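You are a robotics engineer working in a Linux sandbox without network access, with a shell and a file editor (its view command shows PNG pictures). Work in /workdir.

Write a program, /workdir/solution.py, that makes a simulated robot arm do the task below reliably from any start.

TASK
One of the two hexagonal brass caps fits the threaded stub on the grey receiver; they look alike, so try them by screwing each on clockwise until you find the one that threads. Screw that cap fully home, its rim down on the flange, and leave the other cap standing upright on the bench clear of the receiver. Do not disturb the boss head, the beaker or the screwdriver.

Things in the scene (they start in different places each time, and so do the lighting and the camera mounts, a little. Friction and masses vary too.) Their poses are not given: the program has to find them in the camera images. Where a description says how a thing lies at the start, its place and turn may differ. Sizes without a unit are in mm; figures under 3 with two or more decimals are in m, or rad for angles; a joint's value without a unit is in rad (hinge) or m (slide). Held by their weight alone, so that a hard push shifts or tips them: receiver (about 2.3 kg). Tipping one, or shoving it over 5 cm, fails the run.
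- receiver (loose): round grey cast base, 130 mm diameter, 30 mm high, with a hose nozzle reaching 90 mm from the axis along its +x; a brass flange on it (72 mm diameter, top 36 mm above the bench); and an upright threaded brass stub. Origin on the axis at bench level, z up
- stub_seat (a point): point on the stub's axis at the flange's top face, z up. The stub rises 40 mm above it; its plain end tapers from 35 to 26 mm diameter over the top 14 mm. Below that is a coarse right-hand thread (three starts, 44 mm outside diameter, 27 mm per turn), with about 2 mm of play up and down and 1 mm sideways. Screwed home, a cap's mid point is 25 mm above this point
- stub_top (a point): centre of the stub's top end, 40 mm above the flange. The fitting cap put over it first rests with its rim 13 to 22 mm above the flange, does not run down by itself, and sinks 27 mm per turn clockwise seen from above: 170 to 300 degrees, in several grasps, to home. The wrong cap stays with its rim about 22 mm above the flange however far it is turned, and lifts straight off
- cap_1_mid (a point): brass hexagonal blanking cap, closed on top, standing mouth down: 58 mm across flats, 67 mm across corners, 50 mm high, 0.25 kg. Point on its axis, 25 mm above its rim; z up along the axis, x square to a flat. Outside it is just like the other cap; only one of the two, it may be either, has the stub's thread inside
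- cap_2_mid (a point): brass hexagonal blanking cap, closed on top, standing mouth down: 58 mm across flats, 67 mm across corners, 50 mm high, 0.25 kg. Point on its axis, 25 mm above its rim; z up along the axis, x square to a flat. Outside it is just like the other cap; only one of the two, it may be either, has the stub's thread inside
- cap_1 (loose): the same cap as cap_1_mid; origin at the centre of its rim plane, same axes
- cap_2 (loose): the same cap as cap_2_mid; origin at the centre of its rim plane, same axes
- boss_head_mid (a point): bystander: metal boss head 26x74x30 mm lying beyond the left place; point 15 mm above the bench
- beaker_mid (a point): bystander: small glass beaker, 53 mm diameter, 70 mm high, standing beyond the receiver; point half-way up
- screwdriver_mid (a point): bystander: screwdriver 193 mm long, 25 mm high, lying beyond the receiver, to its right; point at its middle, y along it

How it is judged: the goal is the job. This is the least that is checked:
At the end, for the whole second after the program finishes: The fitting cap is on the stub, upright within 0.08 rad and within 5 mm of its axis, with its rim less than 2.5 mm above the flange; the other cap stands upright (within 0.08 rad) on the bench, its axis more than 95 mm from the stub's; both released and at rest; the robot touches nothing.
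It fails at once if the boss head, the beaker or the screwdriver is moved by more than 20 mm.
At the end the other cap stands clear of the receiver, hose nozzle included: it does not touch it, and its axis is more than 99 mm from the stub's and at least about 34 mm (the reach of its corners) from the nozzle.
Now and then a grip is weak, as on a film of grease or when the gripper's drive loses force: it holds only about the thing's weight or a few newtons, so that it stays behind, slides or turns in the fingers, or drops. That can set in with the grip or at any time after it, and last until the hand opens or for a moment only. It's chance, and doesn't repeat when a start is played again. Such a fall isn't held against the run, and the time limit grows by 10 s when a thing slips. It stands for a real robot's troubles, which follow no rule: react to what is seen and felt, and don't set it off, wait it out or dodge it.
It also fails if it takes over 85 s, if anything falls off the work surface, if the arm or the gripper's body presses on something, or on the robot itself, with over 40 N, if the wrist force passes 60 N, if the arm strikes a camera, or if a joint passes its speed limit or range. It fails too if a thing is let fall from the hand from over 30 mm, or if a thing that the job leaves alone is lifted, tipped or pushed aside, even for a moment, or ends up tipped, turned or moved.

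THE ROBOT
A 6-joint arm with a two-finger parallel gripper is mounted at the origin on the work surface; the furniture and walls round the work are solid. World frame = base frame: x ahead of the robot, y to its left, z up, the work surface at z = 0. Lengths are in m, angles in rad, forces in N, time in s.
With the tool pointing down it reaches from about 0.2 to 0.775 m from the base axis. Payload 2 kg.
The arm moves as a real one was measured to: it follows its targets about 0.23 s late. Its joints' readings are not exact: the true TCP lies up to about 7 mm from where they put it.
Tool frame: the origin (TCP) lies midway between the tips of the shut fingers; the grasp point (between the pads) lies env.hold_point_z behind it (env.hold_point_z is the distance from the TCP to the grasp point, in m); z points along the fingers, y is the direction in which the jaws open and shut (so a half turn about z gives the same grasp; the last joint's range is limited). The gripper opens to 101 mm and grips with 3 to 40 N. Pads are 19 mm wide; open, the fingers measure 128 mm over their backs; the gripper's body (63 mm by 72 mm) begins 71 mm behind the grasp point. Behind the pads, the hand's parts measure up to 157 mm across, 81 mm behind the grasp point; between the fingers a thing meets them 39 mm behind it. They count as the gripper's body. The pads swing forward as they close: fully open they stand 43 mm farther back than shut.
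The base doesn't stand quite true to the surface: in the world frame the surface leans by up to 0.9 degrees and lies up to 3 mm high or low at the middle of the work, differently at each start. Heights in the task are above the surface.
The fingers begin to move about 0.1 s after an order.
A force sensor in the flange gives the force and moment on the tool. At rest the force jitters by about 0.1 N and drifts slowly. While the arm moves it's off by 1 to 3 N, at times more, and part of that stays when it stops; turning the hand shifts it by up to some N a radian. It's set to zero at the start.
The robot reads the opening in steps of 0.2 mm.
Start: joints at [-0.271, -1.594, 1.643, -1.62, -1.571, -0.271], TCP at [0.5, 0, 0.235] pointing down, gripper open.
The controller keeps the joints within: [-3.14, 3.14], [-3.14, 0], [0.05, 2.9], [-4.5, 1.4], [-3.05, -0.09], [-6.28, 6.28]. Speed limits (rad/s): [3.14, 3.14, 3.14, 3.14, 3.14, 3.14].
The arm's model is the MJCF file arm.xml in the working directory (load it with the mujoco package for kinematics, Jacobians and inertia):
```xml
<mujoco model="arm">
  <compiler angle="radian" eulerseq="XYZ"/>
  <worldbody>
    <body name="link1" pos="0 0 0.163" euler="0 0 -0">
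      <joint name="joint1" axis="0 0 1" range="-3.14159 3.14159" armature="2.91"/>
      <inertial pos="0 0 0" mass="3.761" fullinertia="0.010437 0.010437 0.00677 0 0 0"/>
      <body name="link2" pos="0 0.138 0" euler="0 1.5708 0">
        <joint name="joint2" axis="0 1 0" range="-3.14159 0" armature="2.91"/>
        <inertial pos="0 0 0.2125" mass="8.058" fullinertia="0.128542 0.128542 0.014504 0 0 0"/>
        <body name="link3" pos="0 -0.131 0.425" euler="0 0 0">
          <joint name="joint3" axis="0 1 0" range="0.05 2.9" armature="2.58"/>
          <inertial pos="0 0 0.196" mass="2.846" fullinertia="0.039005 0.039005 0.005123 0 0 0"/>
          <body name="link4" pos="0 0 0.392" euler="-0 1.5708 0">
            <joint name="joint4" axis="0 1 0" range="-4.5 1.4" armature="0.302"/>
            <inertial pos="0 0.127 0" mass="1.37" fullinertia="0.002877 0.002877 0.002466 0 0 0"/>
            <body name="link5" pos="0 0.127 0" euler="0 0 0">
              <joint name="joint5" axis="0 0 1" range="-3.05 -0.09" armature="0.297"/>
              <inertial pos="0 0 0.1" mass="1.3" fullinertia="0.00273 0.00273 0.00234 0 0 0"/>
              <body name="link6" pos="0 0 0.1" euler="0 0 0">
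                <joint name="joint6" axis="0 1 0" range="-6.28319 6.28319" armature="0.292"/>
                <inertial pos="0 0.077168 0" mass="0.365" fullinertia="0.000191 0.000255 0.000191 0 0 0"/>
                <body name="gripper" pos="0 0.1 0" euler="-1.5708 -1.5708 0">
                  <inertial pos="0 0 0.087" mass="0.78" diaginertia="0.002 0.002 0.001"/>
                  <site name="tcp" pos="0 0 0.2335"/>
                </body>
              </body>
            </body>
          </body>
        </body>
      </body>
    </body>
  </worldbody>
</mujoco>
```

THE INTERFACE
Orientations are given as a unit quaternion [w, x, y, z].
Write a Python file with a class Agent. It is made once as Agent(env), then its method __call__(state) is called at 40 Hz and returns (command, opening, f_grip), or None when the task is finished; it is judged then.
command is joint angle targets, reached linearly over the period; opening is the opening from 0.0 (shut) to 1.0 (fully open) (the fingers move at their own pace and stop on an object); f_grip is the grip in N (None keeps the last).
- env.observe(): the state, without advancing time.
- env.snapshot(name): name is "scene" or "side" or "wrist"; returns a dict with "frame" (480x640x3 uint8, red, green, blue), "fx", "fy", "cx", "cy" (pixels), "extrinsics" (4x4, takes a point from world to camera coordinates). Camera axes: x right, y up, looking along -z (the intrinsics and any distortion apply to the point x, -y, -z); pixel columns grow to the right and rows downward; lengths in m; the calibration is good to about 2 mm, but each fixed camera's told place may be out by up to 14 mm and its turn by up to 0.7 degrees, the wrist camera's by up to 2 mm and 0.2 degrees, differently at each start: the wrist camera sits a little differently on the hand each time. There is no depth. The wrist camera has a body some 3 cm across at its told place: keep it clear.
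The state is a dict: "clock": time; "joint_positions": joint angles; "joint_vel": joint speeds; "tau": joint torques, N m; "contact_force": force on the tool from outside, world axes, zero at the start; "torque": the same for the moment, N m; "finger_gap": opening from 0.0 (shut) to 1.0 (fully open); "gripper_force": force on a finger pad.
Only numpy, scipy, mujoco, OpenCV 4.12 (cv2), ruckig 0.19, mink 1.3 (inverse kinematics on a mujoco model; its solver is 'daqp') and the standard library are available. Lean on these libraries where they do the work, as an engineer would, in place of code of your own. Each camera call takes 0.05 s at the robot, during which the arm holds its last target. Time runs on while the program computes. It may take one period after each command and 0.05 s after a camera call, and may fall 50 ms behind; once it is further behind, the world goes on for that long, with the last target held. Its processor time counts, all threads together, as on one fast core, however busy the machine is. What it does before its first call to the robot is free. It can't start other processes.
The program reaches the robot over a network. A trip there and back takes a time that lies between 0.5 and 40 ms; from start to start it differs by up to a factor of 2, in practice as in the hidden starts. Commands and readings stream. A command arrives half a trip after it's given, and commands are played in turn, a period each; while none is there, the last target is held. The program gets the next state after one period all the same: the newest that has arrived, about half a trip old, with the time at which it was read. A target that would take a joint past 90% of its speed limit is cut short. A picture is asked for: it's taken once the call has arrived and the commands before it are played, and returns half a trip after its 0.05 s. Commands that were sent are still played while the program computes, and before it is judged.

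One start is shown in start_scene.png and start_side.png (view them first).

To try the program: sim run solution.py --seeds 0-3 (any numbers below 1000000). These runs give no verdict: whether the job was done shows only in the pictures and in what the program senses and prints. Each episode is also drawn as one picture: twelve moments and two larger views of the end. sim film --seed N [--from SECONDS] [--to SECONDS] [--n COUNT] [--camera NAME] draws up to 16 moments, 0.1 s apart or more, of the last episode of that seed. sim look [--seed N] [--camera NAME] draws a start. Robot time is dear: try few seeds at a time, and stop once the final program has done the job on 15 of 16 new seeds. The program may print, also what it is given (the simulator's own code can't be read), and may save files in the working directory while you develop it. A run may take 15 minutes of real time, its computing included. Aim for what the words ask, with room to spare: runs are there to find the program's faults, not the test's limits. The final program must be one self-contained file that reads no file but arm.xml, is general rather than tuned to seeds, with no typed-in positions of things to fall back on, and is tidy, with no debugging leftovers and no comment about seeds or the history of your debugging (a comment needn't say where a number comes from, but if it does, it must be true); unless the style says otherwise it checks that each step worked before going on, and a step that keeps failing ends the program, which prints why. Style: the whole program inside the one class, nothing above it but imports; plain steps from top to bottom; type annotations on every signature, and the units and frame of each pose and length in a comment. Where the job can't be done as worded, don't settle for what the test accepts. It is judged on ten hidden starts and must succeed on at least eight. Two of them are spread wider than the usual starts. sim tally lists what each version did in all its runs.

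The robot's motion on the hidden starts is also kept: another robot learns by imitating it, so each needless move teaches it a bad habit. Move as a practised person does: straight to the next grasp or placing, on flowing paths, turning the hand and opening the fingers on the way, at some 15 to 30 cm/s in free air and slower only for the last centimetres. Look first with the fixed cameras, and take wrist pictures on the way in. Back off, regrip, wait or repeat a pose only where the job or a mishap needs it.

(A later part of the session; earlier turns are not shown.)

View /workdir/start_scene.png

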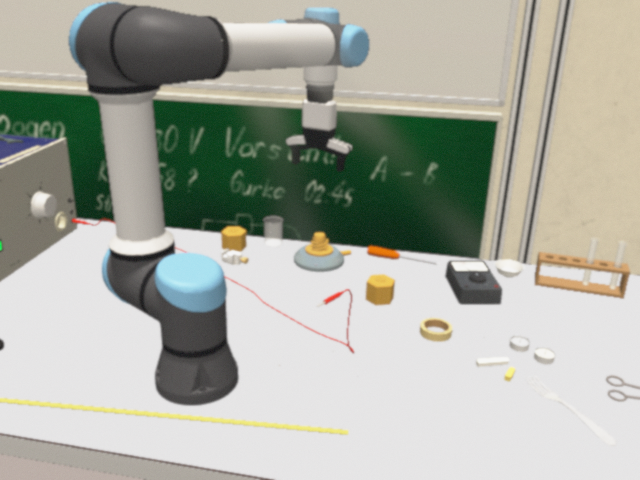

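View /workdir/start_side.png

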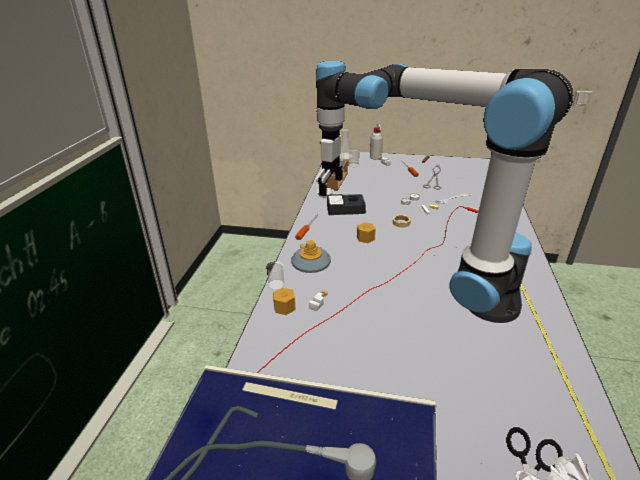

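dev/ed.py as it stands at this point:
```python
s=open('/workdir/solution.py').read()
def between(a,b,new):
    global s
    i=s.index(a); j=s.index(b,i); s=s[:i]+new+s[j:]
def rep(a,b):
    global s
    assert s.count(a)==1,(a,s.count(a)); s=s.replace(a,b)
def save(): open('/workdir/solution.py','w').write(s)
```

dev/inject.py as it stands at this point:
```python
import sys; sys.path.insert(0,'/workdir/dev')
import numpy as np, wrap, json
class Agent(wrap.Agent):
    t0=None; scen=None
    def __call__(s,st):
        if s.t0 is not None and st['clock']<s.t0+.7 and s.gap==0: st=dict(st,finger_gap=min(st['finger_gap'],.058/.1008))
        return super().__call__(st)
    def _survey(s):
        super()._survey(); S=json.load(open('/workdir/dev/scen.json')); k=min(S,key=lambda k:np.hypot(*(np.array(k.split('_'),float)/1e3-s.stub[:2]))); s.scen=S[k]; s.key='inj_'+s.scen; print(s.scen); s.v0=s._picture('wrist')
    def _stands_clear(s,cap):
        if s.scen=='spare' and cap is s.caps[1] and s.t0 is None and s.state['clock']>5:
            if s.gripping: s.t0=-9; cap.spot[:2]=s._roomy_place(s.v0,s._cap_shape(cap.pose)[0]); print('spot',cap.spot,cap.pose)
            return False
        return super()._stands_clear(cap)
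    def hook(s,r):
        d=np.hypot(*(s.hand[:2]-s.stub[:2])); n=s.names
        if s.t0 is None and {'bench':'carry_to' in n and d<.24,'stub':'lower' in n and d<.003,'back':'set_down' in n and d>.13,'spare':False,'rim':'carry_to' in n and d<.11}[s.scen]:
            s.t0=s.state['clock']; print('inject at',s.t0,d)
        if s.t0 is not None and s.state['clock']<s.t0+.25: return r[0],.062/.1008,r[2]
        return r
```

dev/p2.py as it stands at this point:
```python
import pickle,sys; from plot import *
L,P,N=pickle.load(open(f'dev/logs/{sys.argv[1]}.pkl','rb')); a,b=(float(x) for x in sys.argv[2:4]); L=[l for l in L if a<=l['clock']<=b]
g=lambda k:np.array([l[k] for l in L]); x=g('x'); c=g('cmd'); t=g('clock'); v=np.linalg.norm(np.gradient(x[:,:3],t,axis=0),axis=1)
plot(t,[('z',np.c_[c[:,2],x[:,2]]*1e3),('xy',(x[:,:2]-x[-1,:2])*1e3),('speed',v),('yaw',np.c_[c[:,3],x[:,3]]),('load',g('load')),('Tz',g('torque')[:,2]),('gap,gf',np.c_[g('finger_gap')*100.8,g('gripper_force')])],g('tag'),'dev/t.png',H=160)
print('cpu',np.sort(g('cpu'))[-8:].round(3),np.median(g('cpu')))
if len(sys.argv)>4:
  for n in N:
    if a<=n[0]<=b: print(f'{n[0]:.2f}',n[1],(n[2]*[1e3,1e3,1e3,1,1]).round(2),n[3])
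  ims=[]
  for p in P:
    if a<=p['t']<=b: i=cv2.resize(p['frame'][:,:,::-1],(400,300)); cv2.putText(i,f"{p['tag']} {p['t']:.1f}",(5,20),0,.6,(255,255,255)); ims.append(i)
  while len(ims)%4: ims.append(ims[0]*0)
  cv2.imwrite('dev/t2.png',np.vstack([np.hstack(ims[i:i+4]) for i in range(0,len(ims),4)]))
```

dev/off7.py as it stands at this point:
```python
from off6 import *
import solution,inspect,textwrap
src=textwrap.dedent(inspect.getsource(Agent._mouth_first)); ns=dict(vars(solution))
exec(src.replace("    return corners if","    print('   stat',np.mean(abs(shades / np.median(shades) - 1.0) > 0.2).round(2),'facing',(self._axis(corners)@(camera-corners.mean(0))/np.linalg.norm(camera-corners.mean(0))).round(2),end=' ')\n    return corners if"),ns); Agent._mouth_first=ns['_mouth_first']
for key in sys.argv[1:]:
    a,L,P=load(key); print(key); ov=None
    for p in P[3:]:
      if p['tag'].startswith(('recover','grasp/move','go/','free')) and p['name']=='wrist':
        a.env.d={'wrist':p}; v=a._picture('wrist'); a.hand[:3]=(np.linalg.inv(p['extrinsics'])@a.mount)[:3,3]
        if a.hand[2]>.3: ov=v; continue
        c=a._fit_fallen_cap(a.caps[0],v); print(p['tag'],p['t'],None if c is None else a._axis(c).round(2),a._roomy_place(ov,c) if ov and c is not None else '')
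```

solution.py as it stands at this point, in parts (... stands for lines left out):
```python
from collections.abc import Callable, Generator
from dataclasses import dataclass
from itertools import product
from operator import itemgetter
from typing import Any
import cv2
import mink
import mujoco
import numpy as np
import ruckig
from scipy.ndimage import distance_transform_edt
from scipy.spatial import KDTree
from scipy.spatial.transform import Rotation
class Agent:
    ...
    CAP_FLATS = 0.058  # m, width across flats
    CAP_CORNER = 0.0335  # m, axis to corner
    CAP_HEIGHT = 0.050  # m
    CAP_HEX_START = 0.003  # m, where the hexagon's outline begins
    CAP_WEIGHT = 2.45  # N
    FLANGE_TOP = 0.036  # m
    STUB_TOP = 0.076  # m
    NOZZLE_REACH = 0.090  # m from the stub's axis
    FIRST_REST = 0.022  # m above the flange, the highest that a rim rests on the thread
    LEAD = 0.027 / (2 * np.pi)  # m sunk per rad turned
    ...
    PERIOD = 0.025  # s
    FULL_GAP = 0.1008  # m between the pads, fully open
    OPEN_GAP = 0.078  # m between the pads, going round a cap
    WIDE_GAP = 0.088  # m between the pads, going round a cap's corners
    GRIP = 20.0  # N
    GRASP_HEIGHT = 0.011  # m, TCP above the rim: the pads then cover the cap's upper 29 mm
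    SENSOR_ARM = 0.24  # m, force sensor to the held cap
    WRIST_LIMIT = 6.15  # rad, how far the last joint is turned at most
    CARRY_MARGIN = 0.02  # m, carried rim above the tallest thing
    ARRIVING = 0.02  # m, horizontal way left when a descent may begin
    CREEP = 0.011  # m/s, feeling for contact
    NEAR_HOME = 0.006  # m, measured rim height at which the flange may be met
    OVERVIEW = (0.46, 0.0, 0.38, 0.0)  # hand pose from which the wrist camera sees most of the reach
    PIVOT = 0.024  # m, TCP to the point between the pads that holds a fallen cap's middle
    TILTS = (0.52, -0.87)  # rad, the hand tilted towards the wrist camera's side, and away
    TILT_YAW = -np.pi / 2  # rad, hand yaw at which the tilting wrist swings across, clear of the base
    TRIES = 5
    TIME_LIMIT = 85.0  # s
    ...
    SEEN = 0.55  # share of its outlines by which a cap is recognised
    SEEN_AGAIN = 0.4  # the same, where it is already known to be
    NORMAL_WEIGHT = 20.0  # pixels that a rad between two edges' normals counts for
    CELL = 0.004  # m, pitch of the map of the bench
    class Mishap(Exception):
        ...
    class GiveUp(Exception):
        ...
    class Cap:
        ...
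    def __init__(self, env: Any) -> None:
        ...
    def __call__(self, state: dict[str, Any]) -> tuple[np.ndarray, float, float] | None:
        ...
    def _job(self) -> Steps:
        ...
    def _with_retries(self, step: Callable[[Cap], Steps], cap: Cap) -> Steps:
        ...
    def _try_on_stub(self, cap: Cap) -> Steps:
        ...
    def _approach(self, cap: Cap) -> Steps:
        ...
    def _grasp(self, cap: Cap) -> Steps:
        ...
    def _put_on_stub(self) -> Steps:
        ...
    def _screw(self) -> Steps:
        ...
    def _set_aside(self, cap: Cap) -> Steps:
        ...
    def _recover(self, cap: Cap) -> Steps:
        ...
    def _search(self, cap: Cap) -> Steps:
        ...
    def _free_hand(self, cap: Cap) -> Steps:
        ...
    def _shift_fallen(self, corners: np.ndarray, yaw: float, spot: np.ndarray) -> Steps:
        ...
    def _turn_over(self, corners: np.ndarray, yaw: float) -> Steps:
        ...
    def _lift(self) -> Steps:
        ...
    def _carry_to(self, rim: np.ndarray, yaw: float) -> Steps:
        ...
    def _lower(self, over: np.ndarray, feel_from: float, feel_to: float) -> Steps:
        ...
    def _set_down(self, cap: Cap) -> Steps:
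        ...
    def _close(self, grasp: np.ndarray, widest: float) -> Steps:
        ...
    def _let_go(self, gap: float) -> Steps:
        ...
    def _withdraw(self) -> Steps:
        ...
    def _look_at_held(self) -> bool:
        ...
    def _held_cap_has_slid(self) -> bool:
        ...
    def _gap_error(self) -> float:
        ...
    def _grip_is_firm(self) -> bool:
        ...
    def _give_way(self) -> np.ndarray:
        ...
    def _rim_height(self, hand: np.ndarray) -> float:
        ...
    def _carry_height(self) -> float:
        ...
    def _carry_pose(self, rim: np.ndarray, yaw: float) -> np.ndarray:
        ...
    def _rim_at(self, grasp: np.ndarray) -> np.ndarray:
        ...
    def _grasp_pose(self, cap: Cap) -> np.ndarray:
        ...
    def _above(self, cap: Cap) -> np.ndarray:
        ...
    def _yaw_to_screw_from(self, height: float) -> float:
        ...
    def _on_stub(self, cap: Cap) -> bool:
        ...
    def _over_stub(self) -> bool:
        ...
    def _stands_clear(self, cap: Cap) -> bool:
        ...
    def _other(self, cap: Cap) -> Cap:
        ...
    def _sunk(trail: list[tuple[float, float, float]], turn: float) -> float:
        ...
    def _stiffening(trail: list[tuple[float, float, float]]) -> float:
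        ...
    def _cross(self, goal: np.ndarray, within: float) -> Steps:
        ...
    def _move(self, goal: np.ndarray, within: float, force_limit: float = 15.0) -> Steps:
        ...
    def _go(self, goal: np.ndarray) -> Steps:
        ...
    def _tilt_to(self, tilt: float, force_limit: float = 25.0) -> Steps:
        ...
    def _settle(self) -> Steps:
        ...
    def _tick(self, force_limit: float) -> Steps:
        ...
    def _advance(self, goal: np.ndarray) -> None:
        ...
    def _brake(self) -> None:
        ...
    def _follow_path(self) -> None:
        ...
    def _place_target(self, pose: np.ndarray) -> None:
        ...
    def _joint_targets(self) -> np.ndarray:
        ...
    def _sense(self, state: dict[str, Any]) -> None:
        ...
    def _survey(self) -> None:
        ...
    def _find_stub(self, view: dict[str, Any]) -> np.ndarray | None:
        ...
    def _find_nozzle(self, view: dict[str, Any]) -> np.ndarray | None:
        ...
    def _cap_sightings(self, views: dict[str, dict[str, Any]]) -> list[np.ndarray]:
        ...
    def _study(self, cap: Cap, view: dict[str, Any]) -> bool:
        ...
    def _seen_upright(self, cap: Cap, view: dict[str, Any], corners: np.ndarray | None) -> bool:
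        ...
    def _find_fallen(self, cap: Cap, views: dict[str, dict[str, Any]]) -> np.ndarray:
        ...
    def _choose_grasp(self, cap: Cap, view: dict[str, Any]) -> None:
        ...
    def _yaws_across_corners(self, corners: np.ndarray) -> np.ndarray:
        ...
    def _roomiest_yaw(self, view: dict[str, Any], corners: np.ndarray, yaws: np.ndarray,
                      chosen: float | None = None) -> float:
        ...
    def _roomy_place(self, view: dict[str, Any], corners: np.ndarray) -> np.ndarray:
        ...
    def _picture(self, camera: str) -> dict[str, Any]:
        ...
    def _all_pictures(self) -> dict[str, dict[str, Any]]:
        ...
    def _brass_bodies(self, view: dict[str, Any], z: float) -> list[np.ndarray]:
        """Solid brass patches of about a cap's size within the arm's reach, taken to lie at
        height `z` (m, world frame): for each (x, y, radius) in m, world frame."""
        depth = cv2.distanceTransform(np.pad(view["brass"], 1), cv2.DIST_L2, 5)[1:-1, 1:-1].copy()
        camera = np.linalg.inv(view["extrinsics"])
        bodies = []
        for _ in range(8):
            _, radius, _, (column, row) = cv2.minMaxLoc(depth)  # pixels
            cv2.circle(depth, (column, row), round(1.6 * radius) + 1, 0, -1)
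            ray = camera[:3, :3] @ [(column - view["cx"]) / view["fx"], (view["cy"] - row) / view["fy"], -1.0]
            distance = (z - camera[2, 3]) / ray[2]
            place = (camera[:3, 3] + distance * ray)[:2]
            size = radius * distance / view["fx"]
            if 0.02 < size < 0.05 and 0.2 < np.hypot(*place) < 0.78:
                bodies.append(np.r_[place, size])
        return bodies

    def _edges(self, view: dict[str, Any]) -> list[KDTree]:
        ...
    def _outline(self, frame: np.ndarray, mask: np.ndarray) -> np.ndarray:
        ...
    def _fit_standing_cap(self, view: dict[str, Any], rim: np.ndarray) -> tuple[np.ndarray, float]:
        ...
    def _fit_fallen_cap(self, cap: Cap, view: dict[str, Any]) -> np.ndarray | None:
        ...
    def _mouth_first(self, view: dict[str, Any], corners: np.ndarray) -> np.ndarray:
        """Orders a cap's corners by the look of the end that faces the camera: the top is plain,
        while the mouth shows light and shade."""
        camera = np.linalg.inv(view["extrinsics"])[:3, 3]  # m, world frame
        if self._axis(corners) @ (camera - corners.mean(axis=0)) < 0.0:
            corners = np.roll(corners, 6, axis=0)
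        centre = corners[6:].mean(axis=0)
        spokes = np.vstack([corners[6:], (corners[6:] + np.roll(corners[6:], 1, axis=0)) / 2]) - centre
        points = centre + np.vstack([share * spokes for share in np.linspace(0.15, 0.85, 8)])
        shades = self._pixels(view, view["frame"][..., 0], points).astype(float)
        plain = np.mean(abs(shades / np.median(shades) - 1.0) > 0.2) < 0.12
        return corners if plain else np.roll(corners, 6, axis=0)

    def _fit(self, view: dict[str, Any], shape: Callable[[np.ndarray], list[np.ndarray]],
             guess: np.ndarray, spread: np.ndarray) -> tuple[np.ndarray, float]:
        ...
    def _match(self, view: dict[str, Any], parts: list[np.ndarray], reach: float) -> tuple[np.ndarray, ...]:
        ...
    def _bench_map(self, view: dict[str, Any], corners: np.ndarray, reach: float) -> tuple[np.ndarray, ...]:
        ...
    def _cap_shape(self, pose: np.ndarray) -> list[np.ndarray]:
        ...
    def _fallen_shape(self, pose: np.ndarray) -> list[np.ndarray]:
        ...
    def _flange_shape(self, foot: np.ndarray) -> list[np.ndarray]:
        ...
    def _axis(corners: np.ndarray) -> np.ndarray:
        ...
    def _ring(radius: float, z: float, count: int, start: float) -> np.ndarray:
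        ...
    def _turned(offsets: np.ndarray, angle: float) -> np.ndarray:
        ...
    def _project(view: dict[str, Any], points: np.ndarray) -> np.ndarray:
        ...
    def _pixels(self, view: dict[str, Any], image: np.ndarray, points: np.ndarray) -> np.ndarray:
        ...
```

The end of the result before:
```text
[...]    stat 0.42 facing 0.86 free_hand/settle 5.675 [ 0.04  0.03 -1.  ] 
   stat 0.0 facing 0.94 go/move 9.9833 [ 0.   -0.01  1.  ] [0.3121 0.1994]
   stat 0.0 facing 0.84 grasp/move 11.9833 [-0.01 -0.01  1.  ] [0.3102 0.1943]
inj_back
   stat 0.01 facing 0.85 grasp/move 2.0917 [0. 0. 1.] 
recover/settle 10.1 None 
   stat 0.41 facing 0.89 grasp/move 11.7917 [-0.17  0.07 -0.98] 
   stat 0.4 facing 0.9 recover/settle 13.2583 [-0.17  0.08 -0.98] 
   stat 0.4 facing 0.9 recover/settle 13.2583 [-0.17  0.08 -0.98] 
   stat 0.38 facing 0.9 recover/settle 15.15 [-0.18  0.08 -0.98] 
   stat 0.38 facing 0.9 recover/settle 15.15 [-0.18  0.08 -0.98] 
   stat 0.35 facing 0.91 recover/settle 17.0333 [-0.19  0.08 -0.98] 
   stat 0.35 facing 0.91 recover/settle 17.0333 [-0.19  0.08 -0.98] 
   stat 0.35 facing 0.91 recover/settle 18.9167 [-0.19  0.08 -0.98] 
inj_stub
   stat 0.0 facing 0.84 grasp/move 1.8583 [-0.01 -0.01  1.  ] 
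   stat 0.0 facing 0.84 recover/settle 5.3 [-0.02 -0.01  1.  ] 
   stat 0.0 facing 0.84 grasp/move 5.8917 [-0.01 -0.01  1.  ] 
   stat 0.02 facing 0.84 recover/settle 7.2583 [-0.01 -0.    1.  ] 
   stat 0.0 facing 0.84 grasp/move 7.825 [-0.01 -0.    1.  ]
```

```bash
cd /workdir; cat > dev/ed11.py <<'E'
from ed import *
between('''        """Orders a cap's corners by''',"        camera = np.linalg.inv",'''        """Orders a cap's corners by the look of the end that faces the camera. The top is all bright
        if it faces up and all shaded if not, while the mouth shows both."""
''')
between("        points = centre + np.vstack","        return corners if",'''        points = centre + np.vstack([share * spokes for share in np.linspace(0.1, 0.75, 8)])
        red = view["frame"][..., 0]
        bright = self._pixels(view, red, points) > 0.83 * np.percentile(red[view["brass"] > 0], 90)
        plain = np.mean(bright != (self._axis(corners)[2] > 0.7)) < 0.13
''')
save()
E
cd dev; python ed11.py; cd ..; sed -i 's/np.mean(abs(shades \/ np.median(shades) - 1.0) > 0.2)/np.mean(bright != (self._axis(corners)[2] > 0.7))/' dev/off7.py; python dev/off7.py inj_rim inj_bench inj_back inj_stub 518_24 514_15 537_-48 511_-77 548_13| cut -c1-75
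echo '{"449_2":"bench","518_-9":"rim","520_-6":"back","523_-75":"rim"}' > dev/scen.json; sim run dev/inject.py --seeds 0,1
```

```text
inj_rim
   stat 0.01 facing 0.84 grasp/move 1.925 [-0.01 -0.01  1.  ] 
free_hand/settle 4.825 None 
   stat 0.41 facing 0.93 go/move 9.2 [ 0.01  0.   -1.  ] [0.315  0.1981]
   stat 0.78 facing 0.83 recover/settle 14.2083 [ 0.    0.01 -1.  ] [0.3153
   stat 0.02 facing 0.56 recover/settle 20.8667 [ 0.   -1.    0.03] [0.3154
   stat 0.03 facing 0.56 free_hand/settle 24.475 [ 0.   -1.    0.02] [0.315
   stat 1.0 facing 0.13 go/move 29.3417 [-0.01 -1.   -0.03] [0.4507 0.1976]
   stat 0.93 facing 0.52 recover/settle 35.9 [0.   1.   0.01] [0.3146 0.199
   stat 0.01 facing 0.83 recover/settle 43.15 [-0.01 -0.01  1.  ] [0.3147 0
   stat 0.01 facing 0.85 grasp/move 45.0417 [-0.01 -0.01  1.  ] [0.3154 0.1
inj_bench
   stat 0.0 facing 0.83 grasp/move 2.4917 [-0.03 -0.02  1.  ] 
   stat 0.48 facing 0.86 free_hand/settle 5.675 [ 0.04  0.03 -1.  ] 
   stat 0.0 facing 0.94 go/move 9.9833 [ 0.   -0.01  1.  ] [0.3121 0.1994]
   stat 0.0 facing 0.84 grasp/move 11.9833 [-0.01 -0.01  1.  ] [0.3102 0.19
inj_back
   stat 0.0 facing 0.85 grasp/move 2.0917 [0. 0. 1.] 
recover/settle 10.1 None 
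   stat 0.48 facing 0.89 grasp/move 11.7917 [-0.17  0.07 -0.98] 
   stat 0.48 facing 0.9 recover/settle 13.2583 [-0.17  0.08 -0.98] 
   stat 0.47 facing 0.9 recover/settle 13.2583 [-0.17  0.08 -0.98] 
   stat 0.44 facing 0.9 recover/settle 15.15 [-0.18  0.08 -0.98] 
   stat 0.44 facing 0.9 recover/settle 15.15 [-0.18  0.08 -0.98] 
   stat 0.42 facing 0.91 recover/settle 17.0333 [-0.19  0.08 -0.98] 
   stat 0.42 facing 0.91 recover/settle 17.0333 [-0.19  0.08 -0.98] 
   stat 0.39 facing 0.91 recover/settle 18.9167 [-0.19  0.08 -0.98] 
inj_stub
   stat 0.01 facing 0.84 grasp/move 1.8583 [-0.01 -0.01  1.  ] 
   stat 0.0 facing 0.84 recover/settle 5.3 [-0.02 -0.01  1.  ] 
   stat 0.01 facing 0.84 grasp/move 5.8917 [-0.01 -0.01  1.  ] 
   stat 0.01 facing 0.84 recover/settle 7.2583 [-0.01 -0.    1.  ] 
   stat 0.01 facing 0.84 grasp/move 7.825 [-0.01 -0.    1.  ] 
518_24
   stat 0.0 facing 0.84 grasp/move 2.0 [-0.01  0.01  1.  ] 
514_15
   stat 0.01 facing 0.84 grasp/move 1.875 [-0.02 -0.    1.  ] 
537_-48
   stat 0.01 facing 0.84 grasp/move 1.9167 [-0.02  0.    1.  ] 
511_-77
548_13
   stat 0.01 facing 0.82 recover/settle 24.5333 [-0.02 -0.    1.  ] 
   stat 0.01 facing 0.83 recover/settle 27.0583 [-0.02 -0.    1.  ] 
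seed 0: ran (42.83 s, 0.58 s of it while the program computed)
  peaks (forces smoothed over 0.04 s; joint_speed as a share of its limit): {'wrist_N': 21.46, 'joint_speed': 0.61}
  printed:
    rim
      study t=1.3 was_studied=False ok=True seen=0.99 d=[ 7.   5.4 -2.4] yaw 0.00->-0.33
      study t=1.9 was_studied=True ok=True seen=0.99 d=[-0.4  0.4 -0.5] yaw -0.33->-0.33
    inject at 4.5 0.10996225921956843
    Mishap at 4.9 s: the cap left the fingers
      fallen t=5.7 cpu 0.16 None
      fallen t=10.1 cpu 0.15 (array([ 0.469, -0.267,  0.031]), array([ 0.,  0., -1.]))
      place [ 0.349 -0.143]
      fallen t=15.6 cpu 0.14 (array([ 0.349, -0.143,  0.031]), array([ 0.,  0., -1.]))
      fallen t=22.7 cpu 0.15 (array([ 0.347, -0.133,  0.034]), array([ 0.01, -1.  ,  0.03]))
      fallen t=29.9 cpu 0.13 (array([ 0.344, -0.132,  0.028]), array([-0.01, -0.  ,  1.  ]))
      study t=30.9 was_studied=True ok=True seen=0.99 d=[-0.2  0.  -0. ] yaw -1.04->-1.04
    screw t=35.4-40.2 h 15.7->-1.2 turn 263 lat 4.1 fz -3.8..9.1 held [ -0.2  -0.8 -11.7] 0.003
    Done: the cap that threads is home, the other stands on the bench.
    log inj_rim final cap-stub mm [ 2.   1.2 -0.9] 0.75
seed 1: ran (56.55 s, 0.74 s of it while the program computed)
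  peaks (forces smoothed over 0.04 s; joint_speed as a share of its limit): {'wrist_N': 34.93, 'joint_speed': 0.79}
  printed:
    back
      study t=1.4 was_studied=True ok=True seen=0.99 d=[-0.   1.   0.8] yaw 0.50->0.50
    screw t=5.5-7.6 h 20.0->19.7 turn 81 lat 2.4 fz 0.6..14.0 held [ -0.4   1.2 -11.7] 0.009
    inject at 8.925 0.1335716999237688
    Mishap at 9.3 s: the cap left the fingers
      fallen t=10.1 cpu 0.00 None
      fallen t=14.6 cpu 0.15 (array([0.437, 0.295, 0.035]), array([-0.15,  0.07, -0.99]))
      place [0.445 0.199]
      fallen t=19.9 cpu 0.16 (array([0.446, 0.202, 0.031]), array([ 0., -0., -1.]))
    Mishap at 22.2 s: the hand met something hard
      fallen t=23.8 cpu 0.16 (array([0.447, 0.202, 0.031]), array([ 0.  ,  0.01, -1.  ]))
    Mishap at 26.1 s: the hand met something hard
      fallen t=27.6 cpu 0.14 (array([0.448, 0.203, 0.031]), array([-0.,  0., -1.]))
      fallen t=34.9 cpu 0.14 (array([0.45 , 0.211, 0.034]), array([ 0.01, -1.  ,  0.04]))
      fallen t=41.8 cpu 0.13 (array([0.452, 0.21 , 0.028]), array([0., 0., 1.]))
      study t=44.5 was_studied=True ok=True seen=0.98 d=[-0.7 -0.  -0.8] yaw 0.34->0.34
    screw t=49.2-53.9 h 13.7->-1.4 turn 238 lat 4.3 fz -2.0..12.1 held [ -0.5   1.2 -11.9] 0.010
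    Done: the cap that threads is home, the other stands on the bench.
    log inj_back final cap-stub mm [ 0.7 -2.3 -1.5] 0.73
seed 0 drawn, picture: /workdir/pics/film_55_0.png
seed 1 drawn, picture: /workdir/pics/film_55_1.png
2 run
```

```bash
cd /workdir; python dev/p2.py inj_back 19.5 35
```

View /workdir/dev/t.png

View /workdir/pics/film_55_1.png

```text
cpu [0.002 0.002 0.002 0.002 0.137 0.14  0.158 0.166] 0.0
```

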